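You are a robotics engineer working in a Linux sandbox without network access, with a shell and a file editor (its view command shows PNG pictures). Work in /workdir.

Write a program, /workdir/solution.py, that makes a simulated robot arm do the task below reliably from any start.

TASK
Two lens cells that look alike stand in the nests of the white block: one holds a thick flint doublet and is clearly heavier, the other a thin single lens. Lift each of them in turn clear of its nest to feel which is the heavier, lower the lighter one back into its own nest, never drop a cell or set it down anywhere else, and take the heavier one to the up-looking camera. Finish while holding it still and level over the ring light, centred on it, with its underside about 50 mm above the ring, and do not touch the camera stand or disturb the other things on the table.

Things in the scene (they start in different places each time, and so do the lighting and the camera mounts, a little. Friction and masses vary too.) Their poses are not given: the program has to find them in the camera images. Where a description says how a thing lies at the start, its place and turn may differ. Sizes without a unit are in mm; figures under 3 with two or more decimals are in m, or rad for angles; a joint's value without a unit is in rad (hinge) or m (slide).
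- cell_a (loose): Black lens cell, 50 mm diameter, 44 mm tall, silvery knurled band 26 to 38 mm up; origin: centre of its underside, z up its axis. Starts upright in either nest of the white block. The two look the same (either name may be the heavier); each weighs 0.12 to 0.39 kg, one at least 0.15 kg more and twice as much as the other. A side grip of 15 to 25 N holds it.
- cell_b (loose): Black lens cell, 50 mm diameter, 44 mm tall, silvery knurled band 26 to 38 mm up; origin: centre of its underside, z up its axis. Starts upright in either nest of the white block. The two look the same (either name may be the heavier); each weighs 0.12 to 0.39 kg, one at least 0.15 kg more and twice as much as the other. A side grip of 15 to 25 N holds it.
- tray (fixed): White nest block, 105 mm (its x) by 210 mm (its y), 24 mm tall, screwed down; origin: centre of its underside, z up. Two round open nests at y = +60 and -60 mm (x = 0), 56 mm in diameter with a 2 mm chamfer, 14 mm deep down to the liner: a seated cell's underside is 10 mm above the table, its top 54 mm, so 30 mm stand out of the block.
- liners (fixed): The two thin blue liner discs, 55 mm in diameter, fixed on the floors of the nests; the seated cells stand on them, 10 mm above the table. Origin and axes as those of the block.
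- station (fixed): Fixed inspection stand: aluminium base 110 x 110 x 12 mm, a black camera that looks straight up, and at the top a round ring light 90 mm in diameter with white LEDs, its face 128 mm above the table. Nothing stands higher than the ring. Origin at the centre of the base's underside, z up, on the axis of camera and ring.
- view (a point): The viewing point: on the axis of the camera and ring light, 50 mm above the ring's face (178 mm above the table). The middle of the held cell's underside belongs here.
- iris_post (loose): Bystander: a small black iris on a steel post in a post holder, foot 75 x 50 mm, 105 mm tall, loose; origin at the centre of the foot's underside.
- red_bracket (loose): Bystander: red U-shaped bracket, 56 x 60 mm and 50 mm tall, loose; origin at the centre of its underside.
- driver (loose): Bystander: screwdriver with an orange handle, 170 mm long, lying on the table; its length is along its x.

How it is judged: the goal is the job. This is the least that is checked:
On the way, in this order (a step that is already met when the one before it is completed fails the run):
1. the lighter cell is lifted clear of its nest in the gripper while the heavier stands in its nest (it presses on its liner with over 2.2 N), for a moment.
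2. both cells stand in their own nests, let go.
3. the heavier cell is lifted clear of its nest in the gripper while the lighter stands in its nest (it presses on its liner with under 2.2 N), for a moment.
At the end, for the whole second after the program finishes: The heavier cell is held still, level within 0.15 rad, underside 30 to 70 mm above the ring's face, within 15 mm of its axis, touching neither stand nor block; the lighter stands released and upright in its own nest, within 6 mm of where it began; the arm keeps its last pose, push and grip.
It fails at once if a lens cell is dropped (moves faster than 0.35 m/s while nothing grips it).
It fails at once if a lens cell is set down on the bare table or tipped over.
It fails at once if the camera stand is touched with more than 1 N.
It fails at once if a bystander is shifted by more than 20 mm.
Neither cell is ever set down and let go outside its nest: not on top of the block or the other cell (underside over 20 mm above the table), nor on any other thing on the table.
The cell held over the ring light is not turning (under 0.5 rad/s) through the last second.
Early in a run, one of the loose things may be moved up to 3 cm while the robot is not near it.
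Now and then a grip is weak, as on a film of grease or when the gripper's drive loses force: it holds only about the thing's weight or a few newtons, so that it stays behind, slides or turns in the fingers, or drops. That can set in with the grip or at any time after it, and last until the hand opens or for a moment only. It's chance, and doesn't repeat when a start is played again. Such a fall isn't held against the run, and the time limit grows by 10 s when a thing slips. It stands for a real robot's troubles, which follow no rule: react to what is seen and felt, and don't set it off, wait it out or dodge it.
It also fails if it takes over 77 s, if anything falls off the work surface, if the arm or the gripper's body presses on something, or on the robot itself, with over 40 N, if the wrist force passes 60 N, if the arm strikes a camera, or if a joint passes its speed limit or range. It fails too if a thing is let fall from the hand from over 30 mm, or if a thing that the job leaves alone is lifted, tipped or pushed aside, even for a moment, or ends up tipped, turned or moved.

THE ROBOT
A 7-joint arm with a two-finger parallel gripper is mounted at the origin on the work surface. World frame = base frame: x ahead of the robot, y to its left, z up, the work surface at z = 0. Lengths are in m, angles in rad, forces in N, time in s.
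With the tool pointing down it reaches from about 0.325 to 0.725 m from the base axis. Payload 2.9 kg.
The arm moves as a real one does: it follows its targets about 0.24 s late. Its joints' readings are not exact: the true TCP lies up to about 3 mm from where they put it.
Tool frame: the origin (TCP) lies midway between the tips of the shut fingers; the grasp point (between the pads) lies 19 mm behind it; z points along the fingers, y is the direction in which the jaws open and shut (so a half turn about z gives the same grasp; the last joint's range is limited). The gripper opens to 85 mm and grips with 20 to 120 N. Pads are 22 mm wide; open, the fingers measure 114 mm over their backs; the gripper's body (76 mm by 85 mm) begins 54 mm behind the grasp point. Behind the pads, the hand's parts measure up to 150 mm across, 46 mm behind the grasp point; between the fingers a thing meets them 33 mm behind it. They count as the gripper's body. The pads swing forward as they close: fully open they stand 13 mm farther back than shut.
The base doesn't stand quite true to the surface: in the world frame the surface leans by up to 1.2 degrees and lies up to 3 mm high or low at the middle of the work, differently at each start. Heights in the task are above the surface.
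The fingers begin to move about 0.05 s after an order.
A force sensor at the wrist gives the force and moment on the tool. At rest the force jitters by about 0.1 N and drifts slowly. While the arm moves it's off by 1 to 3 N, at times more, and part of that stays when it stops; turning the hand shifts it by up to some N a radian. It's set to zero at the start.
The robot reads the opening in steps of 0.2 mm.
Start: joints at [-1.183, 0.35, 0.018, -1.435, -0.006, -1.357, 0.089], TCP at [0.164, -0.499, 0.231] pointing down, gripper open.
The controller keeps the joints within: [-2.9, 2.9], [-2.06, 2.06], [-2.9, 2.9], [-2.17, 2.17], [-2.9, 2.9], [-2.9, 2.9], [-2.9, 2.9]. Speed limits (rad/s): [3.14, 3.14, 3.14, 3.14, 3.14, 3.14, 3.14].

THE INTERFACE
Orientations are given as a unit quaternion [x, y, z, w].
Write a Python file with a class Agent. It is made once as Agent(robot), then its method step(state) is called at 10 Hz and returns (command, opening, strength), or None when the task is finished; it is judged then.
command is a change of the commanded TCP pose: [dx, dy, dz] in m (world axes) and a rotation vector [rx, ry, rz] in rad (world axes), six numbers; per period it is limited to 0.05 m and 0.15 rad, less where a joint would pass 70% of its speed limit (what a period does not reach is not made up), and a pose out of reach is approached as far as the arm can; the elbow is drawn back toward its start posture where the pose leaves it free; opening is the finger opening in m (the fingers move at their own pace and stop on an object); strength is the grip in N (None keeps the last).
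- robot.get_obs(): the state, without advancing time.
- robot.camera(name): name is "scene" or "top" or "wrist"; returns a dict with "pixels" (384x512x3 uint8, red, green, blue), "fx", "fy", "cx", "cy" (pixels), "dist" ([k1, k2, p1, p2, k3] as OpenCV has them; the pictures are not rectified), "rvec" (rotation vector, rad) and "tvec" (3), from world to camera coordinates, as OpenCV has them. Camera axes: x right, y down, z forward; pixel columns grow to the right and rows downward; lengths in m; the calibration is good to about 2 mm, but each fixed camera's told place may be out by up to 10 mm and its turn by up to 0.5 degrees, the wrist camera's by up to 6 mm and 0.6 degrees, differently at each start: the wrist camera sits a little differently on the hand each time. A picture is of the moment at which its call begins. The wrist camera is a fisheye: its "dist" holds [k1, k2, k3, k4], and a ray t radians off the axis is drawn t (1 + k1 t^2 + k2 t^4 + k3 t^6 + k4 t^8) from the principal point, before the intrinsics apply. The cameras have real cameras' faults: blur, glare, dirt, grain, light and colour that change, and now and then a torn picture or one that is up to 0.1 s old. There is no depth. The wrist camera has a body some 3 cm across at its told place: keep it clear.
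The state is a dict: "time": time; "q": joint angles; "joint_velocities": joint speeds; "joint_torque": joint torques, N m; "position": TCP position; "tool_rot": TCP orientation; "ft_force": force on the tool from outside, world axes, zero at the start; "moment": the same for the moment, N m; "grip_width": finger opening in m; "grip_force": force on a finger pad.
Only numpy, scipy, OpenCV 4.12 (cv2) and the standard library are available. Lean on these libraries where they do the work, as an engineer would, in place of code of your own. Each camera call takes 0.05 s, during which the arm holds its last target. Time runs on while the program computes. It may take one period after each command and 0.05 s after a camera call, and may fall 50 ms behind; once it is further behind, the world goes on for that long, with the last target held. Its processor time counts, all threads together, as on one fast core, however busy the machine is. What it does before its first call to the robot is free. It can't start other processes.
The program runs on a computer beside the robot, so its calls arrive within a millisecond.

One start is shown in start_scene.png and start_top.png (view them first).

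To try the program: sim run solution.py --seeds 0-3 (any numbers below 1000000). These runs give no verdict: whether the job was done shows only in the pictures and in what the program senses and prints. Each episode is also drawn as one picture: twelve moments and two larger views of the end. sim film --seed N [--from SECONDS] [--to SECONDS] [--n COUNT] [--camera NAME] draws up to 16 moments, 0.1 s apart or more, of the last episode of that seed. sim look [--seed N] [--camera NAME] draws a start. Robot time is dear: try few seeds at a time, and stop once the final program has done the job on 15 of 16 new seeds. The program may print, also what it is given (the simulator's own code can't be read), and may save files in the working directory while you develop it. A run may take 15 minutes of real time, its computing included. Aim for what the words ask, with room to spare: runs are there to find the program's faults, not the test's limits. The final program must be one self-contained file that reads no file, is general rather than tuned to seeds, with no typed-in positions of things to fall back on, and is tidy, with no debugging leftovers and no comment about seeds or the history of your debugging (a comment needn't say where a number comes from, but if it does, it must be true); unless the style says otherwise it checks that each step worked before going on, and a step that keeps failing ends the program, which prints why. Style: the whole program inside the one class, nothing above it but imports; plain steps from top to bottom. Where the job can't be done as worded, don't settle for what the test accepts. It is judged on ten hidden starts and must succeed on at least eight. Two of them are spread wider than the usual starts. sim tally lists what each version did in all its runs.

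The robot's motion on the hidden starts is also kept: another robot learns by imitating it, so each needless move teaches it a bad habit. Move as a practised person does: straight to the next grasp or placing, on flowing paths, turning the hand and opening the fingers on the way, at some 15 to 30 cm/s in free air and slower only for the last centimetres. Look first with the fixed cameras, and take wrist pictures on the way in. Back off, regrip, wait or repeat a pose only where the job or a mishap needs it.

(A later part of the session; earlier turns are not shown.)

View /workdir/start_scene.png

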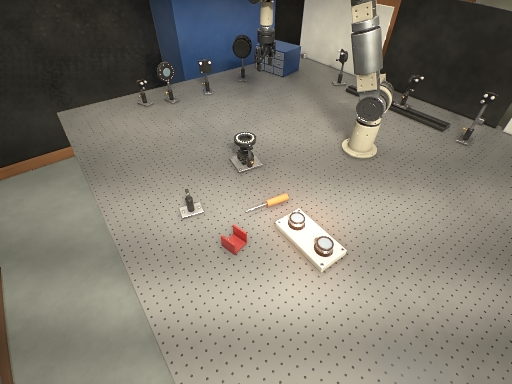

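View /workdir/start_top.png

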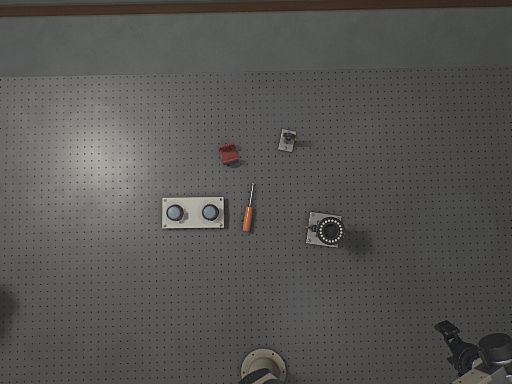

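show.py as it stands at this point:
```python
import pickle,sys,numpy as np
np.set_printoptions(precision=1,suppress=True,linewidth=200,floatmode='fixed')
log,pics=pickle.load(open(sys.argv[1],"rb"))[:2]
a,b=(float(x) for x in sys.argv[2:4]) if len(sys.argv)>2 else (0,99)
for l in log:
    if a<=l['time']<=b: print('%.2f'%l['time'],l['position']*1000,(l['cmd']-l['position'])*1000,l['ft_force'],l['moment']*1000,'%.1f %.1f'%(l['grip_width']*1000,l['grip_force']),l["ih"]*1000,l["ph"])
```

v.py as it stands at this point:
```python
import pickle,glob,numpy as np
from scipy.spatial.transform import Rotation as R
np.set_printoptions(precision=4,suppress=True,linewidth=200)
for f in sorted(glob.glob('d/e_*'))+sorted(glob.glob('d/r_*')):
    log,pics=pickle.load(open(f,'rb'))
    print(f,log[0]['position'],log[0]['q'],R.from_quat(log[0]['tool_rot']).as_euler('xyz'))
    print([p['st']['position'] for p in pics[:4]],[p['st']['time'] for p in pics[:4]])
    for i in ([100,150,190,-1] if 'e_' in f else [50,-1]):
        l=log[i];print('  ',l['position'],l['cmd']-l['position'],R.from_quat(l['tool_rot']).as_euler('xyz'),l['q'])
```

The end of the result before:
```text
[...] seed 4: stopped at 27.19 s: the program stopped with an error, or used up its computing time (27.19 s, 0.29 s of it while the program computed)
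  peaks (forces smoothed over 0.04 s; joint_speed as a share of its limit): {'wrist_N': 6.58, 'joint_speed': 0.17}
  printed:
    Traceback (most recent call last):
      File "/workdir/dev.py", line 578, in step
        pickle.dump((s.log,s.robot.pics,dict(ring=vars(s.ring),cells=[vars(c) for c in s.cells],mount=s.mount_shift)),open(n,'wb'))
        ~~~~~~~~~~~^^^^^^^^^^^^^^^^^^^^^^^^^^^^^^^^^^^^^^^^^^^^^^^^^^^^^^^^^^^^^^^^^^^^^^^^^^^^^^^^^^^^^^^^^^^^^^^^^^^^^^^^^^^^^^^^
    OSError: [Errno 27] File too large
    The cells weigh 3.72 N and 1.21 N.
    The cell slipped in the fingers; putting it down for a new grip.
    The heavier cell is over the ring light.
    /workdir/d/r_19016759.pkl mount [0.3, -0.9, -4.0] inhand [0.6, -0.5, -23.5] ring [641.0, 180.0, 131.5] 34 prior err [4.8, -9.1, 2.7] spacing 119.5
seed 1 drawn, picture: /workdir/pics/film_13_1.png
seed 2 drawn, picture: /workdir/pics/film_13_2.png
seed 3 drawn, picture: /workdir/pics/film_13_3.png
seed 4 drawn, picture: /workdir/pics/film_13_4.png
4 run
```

```bash
cd /workdir; python3 show.py d/r_18965507.pkl 7 15.5; rm d/r_19016759.pkl; ulimit -f; sim film --seed 4 --from 14 --to 24 --n 16 --camera wrist
```

View /workdir/pics/film_13_2.png

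```text
7.03 [ 447.7 -299.7   42.7] [  1.1   3.6 -19.2] [ 0.2  0.9 -0.5] [17.7 10.6  0.4] 85.0 0.0 [  1.1  -0.2 -22.7] weigh/grasp/reach/settle
7.12 [ 448.6 -297.2   34.1] [  0.2   1.1 -10.5] [ 0.6  0.2 -0.1] [5.4 7.7 1.3] 85.0 0.0 [  1.1  -0.2 -22.7] weigh/grasp/reach/settle
7.22 [ 449.2 -295.7   28.7] [-0.4 -0.4 -5.2] [-0.1  0.3 -0.1] [13.4  4.2  0.6] 85.0 0.0 [  1.1  -0.2 -22.7] weigh/grasp/reach/settle
7.33 [ 448.8 -295.9   26.2] [-0.0 -0.2 -2.7] [-0.5  0.0 -0.1] [ 0.9 13.0 -4.8] 85.0 0.0 [  1.1  -0.2 -22.7] weigh/grasp/close_on
7.42 [ 448.5 -296.3   25.0] [ 0.3  0.2 -1.5] [-0.2 -0.1 -0.0] [ 1.7 14.0 -1.5] 79.4 0.0 [  1.1  -0.2 -22.7] weigh/grasp/close_on
7.53 [ 448.3 -296.6   24.5] [ 0.5  0.5 -1.0] [0.0 0.2 0.2] [-1.6  7.8 -3.7] 65.8 0.0 [  1.1  -0.2 -22.7] weigh/grasp/close_on
7.62 [ 448.3 -296.7   24.3] [ 0.5  0.6 -0.7] [0.6 0.9 0.6] [137.8 -98.9  -9.5] 51.1 0.3 [  1.1  -0.2 -22.7] weigh/grasp/close_on
7.72 [ 448.4 -296.8   24.5] [0.4 0.7 5.0] [-0.0 -0.1  3.0] [  6.7 -54.5   2.7] 48.9 26.5 [ -7.6   2.2 -12.8] weigh/lift/glide
7.88 [ 448.5 -296.8   24.4] [ 0.3  0.7 17.1] [-0.0 -0.2  6.1] [ -0.5 -20.8   1.4] 48.9 26.7 [ -7.6   2.2 -12.8] weigh/lift/glide
7.97 [ 448.4 -296.8   24.5] [ 0.4  0.7 26.8] [ 1.1 -1.0  4.6] [-165.2 -225.4   -1.5] 48.9 26.6 [ -7.6   2.2 -12.8] weigh/lift/glide
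8.07 [ 446.3 -294.5   25.5] [ 2.5 -1.6 32.5] [ 2.6 -0.1 -2.8] [-106.4 -676.7    9.6] 48.9 26.2 [ -7.6   2.2 -12.8] weigh/lift/glide
8.18 [ 446.6 -294.0   34.2] [ 2.2 -2.0 24.4] [ 1.5 -0.2 -1.6] [ -14.4 -348.8   -7.7] 48.9 26.3 [ -7.6   2.2 -12.8] weigh/lift/glide
8.28 [ 446.2 -295.1   44.0] [ 2.6 -1.0 14.5] [-0.9 -0.0 -1.1] [-5.0 33.9  1.1] 48.9 26.2 [ -7.6   2.2 -12.8] weigh/lift/settle
8.38 [ 447.1 -295.7   51.2] [ 1.7 -0.4  7.4] [-0.3  0.1 -1.1] [ 1.6 -6.4 -1.4] 48.9 26.2 [ -7.6   2.2 -12.8] weigh/lift/settle
8.47 [ 447.6 -295.8   55.0] [ 1.2 -0.3  3.5] [ 0.5 -0.4 -0.9] [ 5.2  9.0 -0.2] 48.9 26.2 [ -7.6   2.2 -12.8] weigh/lift/settle
8.57 [ 447.8 -295.8   56.9] [ 1.0 -0.3  1.6] [-0.0 -0.2 -1.6] [ 7.7  2.2 -0.8] 48.9 26.2 [ -7.6   2.2 -12.8] weigh
8.68 [ 448.0 -295.8   57.8] [ 0.8 -0.2  0.7] [ 0.0  0.1 -1.2] [ 3.1  4.5 -6.5] 48.9 26.2 [ -7.6   2.2 -12.8] weigh
8.78 [ 448.1 -295.8   58.3] [ 0.7 -0.2  0.3] [-0.1 -0.1 -1.4] [10.4  6.5  3.8] 48.9 26.2 [ -7.6   2.2 -12.8] weigh
8.88 [ 448.2 -295.9   58.5] [ 0.6 -0.2  0.0] [ 0.0 -0.1 -1.4] [6.7 5.3 4.3] 48.9 26.2 [ -7.6   2.2 -12.8] weigh
8.97 [ 448.2 -295.9   58.7] [ 0.6 -0.2 -0.1] [ 0.0 -0.1 -1.4] [7.9 5.9 2.5] 48.9 26.2 [ -7.6   2.2 -12.8] weigh
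9.07 [ 448.3 -295.9   58.8] [ 4.6 -1.8 -4.4] [-0.1 -0.0 -1.3] [4.3 2.3 5.3] 48.9 26.2 [ -7.8   2.2 -12.5] put_back/lower/glide
9.22 [ 448.5 -296.0   59.0] [ 7.8 -3.1 -8.0] [ 0.0  0.0 -1.9] [18.0 19.6  0.9] 48.9 26.2 [ -7.8   2.2 -12.5] put_back/lower/glide
9.32 [ 450.0 -296.7   60.0] [ 6.2 -2.4 -9.0] [ 0.1  0.3 -1.3] [15.2 21.7 -3.3] 48.9 26.2 [ -7.8   2.2 -12.5] put_back/lower
9.43 [ 452.1 -297.6   58.8] [ 4.2 -1.5 -7.8] [ 0.1  0.3 -0.9] [-3.1 -2.5 -3.5] 48.9 26.2 [ -7.8   2.2 -12.5] put_back/lower
9.53 [ 453.5 -298.2   55.7] [ 2.8 -0.9 -4.7] [-0.2 -0.3 -1.7] [0.0 5.0 0.5] 48.9 26.2 [ -7.8   2.2 -12.5] put_back/lower
9.62 [ 454.6 -298.6   53.7] [ 1.7 -0.5 -2.7] [-0.3 -0.1 -1.1] [-3.0  1.3 -1.9] 48.9 26.2 [ -7.8   2.2 -12.5] put_back/lower
9.72 [ 455.3 -298.6   52.5] [ 1.0 -0.5 -6.5] [ 0.0 -0.1 -1.3] [-1.8  7.7  1.6] 48.9 26.2 [ -7.8   2.2 -12.5] put_back/lower
9.82 [ 455.8 -298.6   51.8] [  0.5  -0.5 -10.8] [-0.1 -0.1 -1.2] [ 0.1 13.5 -4.7] 48.9 26.2 [ -7.8   2.2 -12.5] put_back/lower
9.93 [ 456.4 -298.8   50.2] [ -0.1  -0.3 -14.2] [-0.4 -0.1 -1.2] [19.5  4.9  0.2] 48.9 26.2 [ -7.8   2.2 -12.5] put_back/lower
10.03 [ 457.3 -299.7   47.6] [ -1.0   0.6 -14.6] [-0.4  0.6 -0.8] [ 2.2 16.5  1.7] 48.9 26.2 [ -7.8   2.2 -12.5] put_back/lower
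10.12 [ 458.6 -300.6   44.2] [ -2.3   1.5 -11.2] [ 0.3 -0.3 -1.1] [ -7.8 -12.8   3.1] 48.9 26.2 [ -7.8   2.2 -12.5] put_back/lower
10.22 [ 457.8 -300.3   39.7] [-1.5  1.2 -6.7] [-0.2 -0.2 -1.4] [11.1 12.8 -2.1] 48.9 26.2 [ -7.8   2.2 -12.5] put_back/lower
10.32 [ 457.1 -299.9   38.1] [-0.8  0.8  0.0] [-0.9  1.8 11.6] [379.5 150.8   3.6] 48.9 27.3 [ -7.8   2.2 -12.5] put_back/lower
10.43 [ 457.1 -299.9   38.1] [-0.8  0.8  6.1] [-2.5  3.4 15.7] [667.2 341.3  -9.6] 48.9 27.6 [ -1.7  -0.2 -21.0] put_back/lift/glide
10.57 [ 457.1 -299.8   38.0] [-0.8  0.7 18.1] [-2.0  2.7 14.5] [506.6 278.1  -3.7] 48.9 27.5 [ -1.7  -0.2 -21.0] put_back/lift/glide
10.68 [ 456.8 -299.6   38.0] [-0.6  0.5 27.8] [0.2 0.9 9.7] [  94.3 -138.1   -7.8] 48.9 27.2 [ -1.7  -0.2 -21.0] put_back/lift/glide
10.78 [ 453.3 -297.4   39.7] [ 3.0 -1.7 32.9] [-0.0  0.3 -2.3] [17.0 33.0  1.1] 48.9 26.2 [ -1.7  -0.2 -21.0] put_back/lift/glide
10.88 [ 452.8 -297.2   48.4] [ 3.5 -1.9 24.7] [-0.7  0.1 -0.9] [-6.9 -3.5 -1.6] 48.9 26.2 [ -1.7  -0.2 -21.0] put_back/lift/glide
10.97 [ 454.4 -298.2   58.9] [ 1.9 -0.9 14.2] [ 0.2  0.6 -0.6] [ 10.3 -10.9  -6.4] 48.9 26.2 [ -1.7  -0.2 -21.0] put_back/lift/settle
11.07 [ 455.0 -298.9   66.1] [ 1.3 -0.2  7.0] [ 0.0 -0.1 -0.4] [-10.3   6.8   0.9] 48.9 26.2 [ -1.7  -0.2 -21.0] put_back/lift/settle
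11.18 [ 455.3 -298.8   69.8] [ 1.0 -0.3  3.4] [-0.2  0.3 -1.2] [ 0.2  0.4 -1.0] 48.9 26.2 [ -1.7  -0.2 -21.0] put_back/lift/settle
11.28 [ 455.5 -298.8   71.6] [-0.4  0.0 -4.3] [-0.2  0.4 -0.9] [ 3.6  2.9 -3.5] 48.9 26.2 [ -1.7  -0.2 -21.0] put_back/lower/glide
11.38 [ 455.6 -298.8   72.3] [ -2.8   0.8 -16.5] [-0.1 -0.2 -1.1] [-7.0 -4.2  3.2] 48.9 26.2 [ -1.7  -0.2 -21.0] put_back/lower/glide
11.47 [ 455.6 -298.9   72.3] [ -4.6   1.4 -25.0] [-0.9  0.4 -0.9] [42.5 68.0  2.4] 48.9 26.2 [ -1.7  -0.2 -21.0] put_back/lower/glide
11.57 [ 458.4 -300.8   71.0] [ -8.4   3.6 -28.5] [ 1.8 -0.9 -0.8] [ -87.9 -153.9   -4.6] 48.9 26.2 [ -1.7  -0.2 -21.0] put_back/lower/glide
11.68 [ 455.9 -299.7   63.1] [ -5.8   2.5 -20.6] [-0.6 -0.1 -1.9] [15.3 25.2  0.1] 48.9 26.2 [ -1.7  -0.2 -21.0] put_back/lower
11.78 [ 453.2 -298.6   54.6] [ -3.1   1.3 -12.0] [ 0.0  0.1 -1.3] [ 6.8 20.9  4.4] 48.9 26.2 [ -1.7  -0.2 -21.0] put_back/lower
11.88 [ 451.5 -297.9   48.8] [ -1.4   0.6 -11.3] [ 0.1 -0.1 -1.4] [ 1.6 15.4  1.2] 48.9 26.2 [ -1.7  -0.2 -21.0] put_back/lower
11.97 [ 450.7 -297.6   45.8] [ -0.6   0.4 -13.2] [ 0.1  0.3 -0.9] [ 3.2 18.7 -1.8] 48.9 26.2 [ -1.7  -0.2 -21.0] put_back/lower
12.07 [ 450.3 -297.5   42.7] [ -0.3   0.2 -15.2] [ 0.1  0.3 -1.2] [ 5.5 12.5  0.3] 48.9 26.2 [ -1.7  -0.2 -21.0] put_back/lower
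12.18 [ 450.0 -297.3   38.7] [  0.0   0.1 -14.2] [ 0.1  0.3 -1.5] [9.4 9.3 2.0] 48.9 26.2 [ -1.7  -0.2 -21.0] put_back/lower
12.28 [ 449.8 -297.2   34.2] [ 0.2 -0.1 -9.7] [ 0.2 -0.5 -1.2] [ 0.1 11.6 -0.0] 48.9 26.2 [ -1.7  -0.2 -21.0] put_back/lower
12.38 [ 449.6 -297.1   30.1] [ 0.4 -0.1 -5.5] [-0.1  0.2 -1.5] [2.2 5.6 1.3] 48.9 26.2 [ -1.7  -0.2 -21.0] put_back/lower
12.47 [ 449.6 -297.1   27.4] [ 0.5 -0.2 -2.8] [-0.1 -0.2 -1.3] [ 3.2 -0.2 -1.6] 48.9 26.2 [ -1.7  -0.2 -21.0] put_back/lower
12.57 [ 449.6 -297.1   26.0] [ 0.4 -0.1  4.5] [ 0.1  0.0 -1.5] [ 5.5  2.4 -2.1] 48.9 26.2 [ -7.7   2.2 -12.6] put_back/lift/glide
12.72 [ 449.6 -297.1   25.3] [ 0.4 -0.1 17.2] [-0.1 -0.0 -1.3] [10.8 14.6  0.0] 48.9 26.2 [ -7.7   2.2 -12.6] put_back/lift/glide
12.82 [ 449.5 -297.1   25.4] [ 0.5 -0.2 26.9] [ 0.5 -0.2 -1.3] [-25.1 -50.3   4.0] 48.9 26.2 [ -7.7   2.2 -12.6] put_back/lift/glide
12.93 [ 446.6 -295.3   27.1] [ 3.5 -1.9 31.8] [ 0.5 -0.1 -2.9] [ -43.5 -265.8   -4.0] 48.9 26.3 [ -7.7   2.2 -12.6] put_back/lift/glide
13.03 [ 446.9 -295.3   35.9] [ 3.1 -1.9 23.6] [-0.5  0.5 -1.0] [21.7  4.9  2.8] 48.9 26.2 [ -7.7   2.2 -12.6] put_back/lift/glide
13.12 [ 448.0 -296.4   45.8] [ 2.1 -0.9 13.8] [ 0.1  0.2 -0.4] [-2.8  1.4  2.1] 48.9 26.3 [ -7.7   2.2 -12.6] put_back/lift/settle
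13.22 [ 448.8 -296.9   52.7] [ 1.3 -0.4  6.8] [-0.0 -0.0 -1.2] [-1.7  0.7 -3.7] 48.9 26.3 [ -7.7   2.2 -12.6] put_back/lift/settle
13.32 [ 449.0 -297.1   56.3] [ 1.0 -0.2  3.2] [ 0.1  0.4 -1.3] [ 2.8 11.0 -1.9] 48.9 26.2 [ -7.7   2.2 -12.6] put_back/lift/settle
13.43 [ 449.1 -297.2   58.1] [ 4.4 -1.1 -3.3] [-0.2 -0.2 -1.2] [ 0.4 11.4  2.7] 48.9 26.2 [ -7.7   2.2 -12.6] put_back/lower/glide
13.53 [ 449.4 -297.1   58.8] [ 6.8 -2.0 -8.0] [-0.2  0.2 -1.2] [  6.6  21.3 -10.8] 48.9 26.2 [ -7.7   2.2 -12.6] put_back/lower/glide
13.62 [ 450.6 -297.6   59.6] [ 5.6 -1.4 -8.7] [-0.2 -0.3 -1.1] [ 9.4 13.1 -2.2] 48.9 26.2 [ -7.7   2.2 -12.6] put_back/lower
13.72 [ 452.4 -298.5   59.2] [ 3.8 -0.6 -8.3] [-0.2 -0.0 -1.4] [ 8.9 -0.5 -1.8] 48.9 26.3 [ -7.7   2.2 -12.6] put_back/lower
13.82 [ 453.6 -299.1   56.2] [ 2.6  0.0 -5.3] [ 0.0 -0.4 -1.5] [3.1 5.5 4.0] 48.9 26.3 [ -7.7   2.2 -12.6] put_back/lower
13.93 [ 454.2 -299.4   54.0] [ 2.0  0.4 -3.1] [ 0.1  0.2 -1.2] [ 9.3 -0.0  0.0] 48.9 26.3 [ -7.7   2.2 -12.6] put_back/lower
14.03 [ 454.6 -299.5   52.7] [ 1.6  0.5 -1.8] [-0.5 -0.3 -1.4] [-21.7  24.6  -6.8] 48.9 26.2 [ -7.7   2.2 -12.6] put_back/lower
14.12 [ 455.2 -299.1   51.9] [ 1.0  0.1 -6.0] [ 0.1  0.2 -1.4] [19.3  0.1  2.1] 48.9 26.3 [ -7.7   2.2 -12.6] put_back/lower
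14.22 [ 455.5 -299.0   51.4] [  0.7  -0.0 -10.6] [-0.2  0.1 -1.2] [ 7.1 12.4  3.1] 48.9 26.3 [ -7.7   2.2 -12.6] put_back/lower
14.32 [ 456.1 -299.3   50.0] [  0.1   0.3 -14.2] [ 0.1  0.3 -1.4] [-6.3 26.1 -4.0] 48.9 26.3 [ -7.7   2.2 -12.6] put_back/lower
14.43 [ 457.5 -299.7   47.5] [ -1.3   0.7 -14.6] [ 0.1 -0.1 -1.0] [ 3.1 13.2 -1.1] 48.9 26.3 [ -7.7   2.2 -12.6] put_back/lower
14.53 [ 458.6 -300.2   44.0] [ -2.4   1.2 -11.1] [-0.4 -0.3 -1.4] [-11.9 -20.8   4.4] 48.9 26.2 [ -7.7   2.2 -12.6] put_back/lower
14.62 [ 457.6 -299.6   39.4] [-1.4  0.5 -6.5] [-0.3  0.3 -1.2] [ 5.2 18.0  4.4] 48.9 26.2 [ -7.7   2.2 -12.6] put_back/lower
14.72 [ 457.0 -299.2   38.1] [-0.8  0.2  0.0] [-1.9  2.2 13.5] [410.7 242.0   6.1] 48.9 27.4 [ -7.7   2.2 -12.6] put_back/lower
14.82 [ 457.0 -299.2   38.0] [-0.8  0.2  6.1] [-3.4  2.9 17.4] [546.6 506.2  -9.4] 48.9 27.7 [ -1.7  -0.2 -21.0] put_back/lift/glide
14.97 [ 457.0 -299.2   38.0] [-0.8  0.2 18.1] [-3.5  2.6 17.5] [515.4 530.7  -9.0] 48.9 27.7 [ -1.7  -0.2 -21.0] put_back/lift/glide
15.07 [ 456.8 -299.0   38.0] [-0.6 -0.0 27.8] [-0.3  0.2 10.3] [  11.9 -105.1   -5.9] 48.9 27.2 [ -1.7  -0.2 -21.0] put_back/lift/glide
15.18 [ 453.5 -297.0   39.6] [ 2.7 -2.1 32.9] [-0.9  0.9 -2.2] [30.2 28.7  0.3] 48.9 26.2 [ -1.7  -0.2 -21.0] put_back/lift/glide
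15.28 [ 452.8 -296.7   48.2] [ 3.4 -2.4 24.9] [-0.9  0.3 -1.4] [ 0.7 -6.0 -3.1] 48.9 26.2 [ -1.7  -0.2 -21.0] put_back/lift/glide
15.38 [ 454.5 -297.7   58.7] [ 1.7 -1.3 14.4] [-0.6  0.7 -0.4] [-19.9  10.3  -1.9] 48.9 26.2 [ -1.7  -0.2 -21.0] put_back/lift/settle
15.47 [ 455.3 -298.1   65.9] [ 0.9 -0.9  7.2] [-0.6 -0.4 -0.3] [-11.1   9.8  -4.3] 48.9 26.2 [ -1.7  -0.2 -21.0] put_back/lift/settle
unlimited
picture: /workdir/pics/part_0_4.png
```

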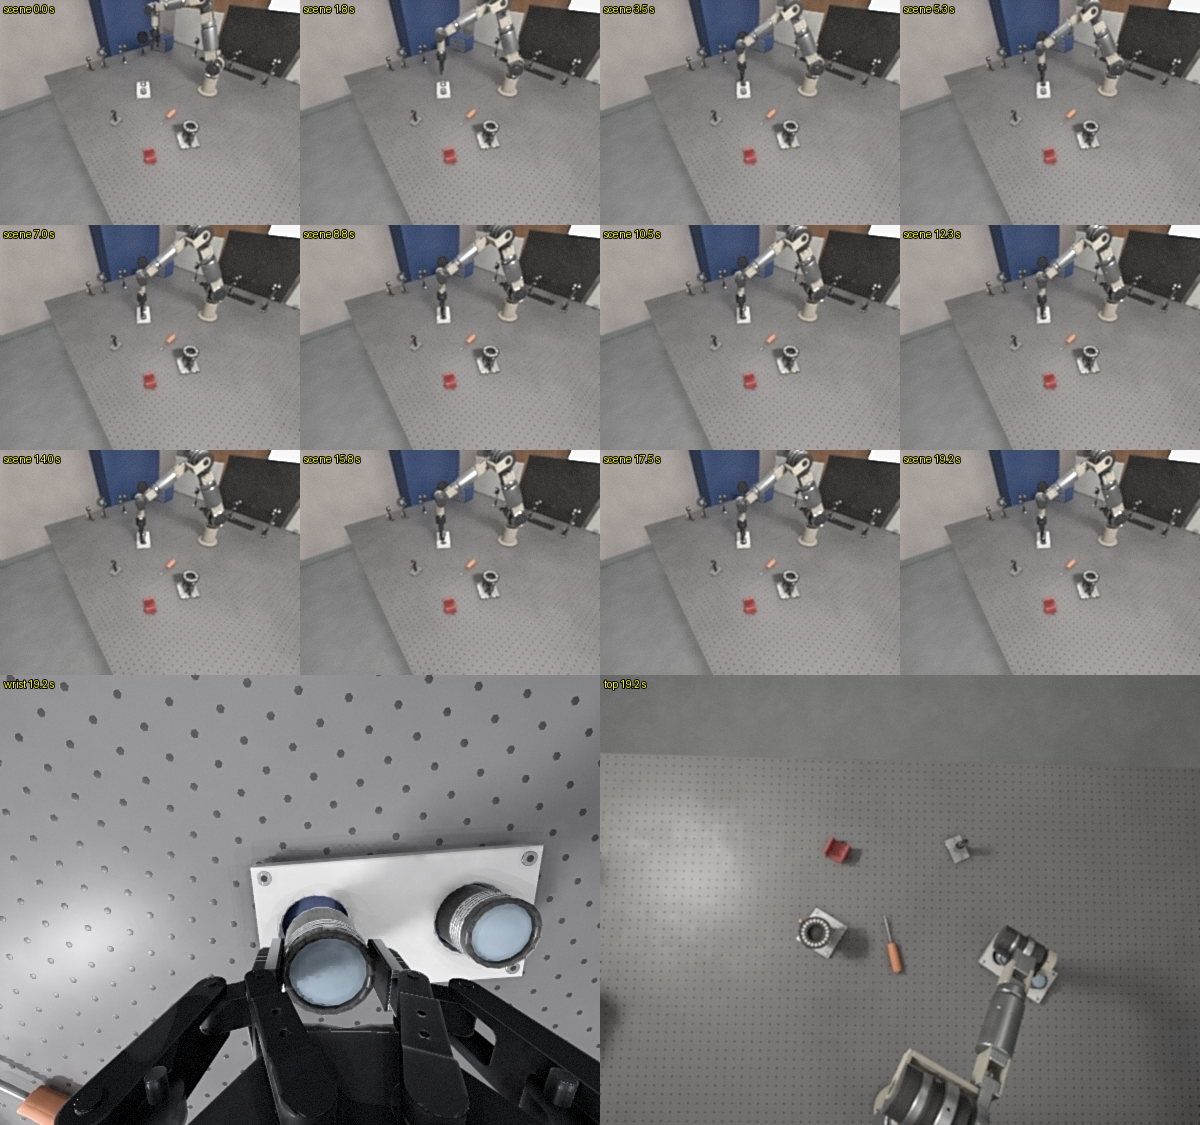

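```bash
cd /workdir; cat > v.py <<'E'
import pickle,glob,cv2,numpy as np
rows=[]
for f in sorted(glob.glob('d/r_*')):
    pics=pickle.load(open(f,'rb'))[1]
    h=[p for p in pics if p['name']=='wrist' and .045<p['st']['grip_width']<.055]
    idx=np.linspace(0,len(h)-1,6).astype(int);idx[1]=2
    rows.append(np.hstack([cv2.resize(h[i]['pixels'][170:310,210:350],None,fx=2.3,fy=2.3,interpolation=cv2.INTER_CUBIC) for i in idx]))
cv2.imwrite('m.png',np.vstack(rows)[:,:,::-1])
E
python3 v.py
```

View /workdir/m.png

View /workdir/pics/part_0_4.png

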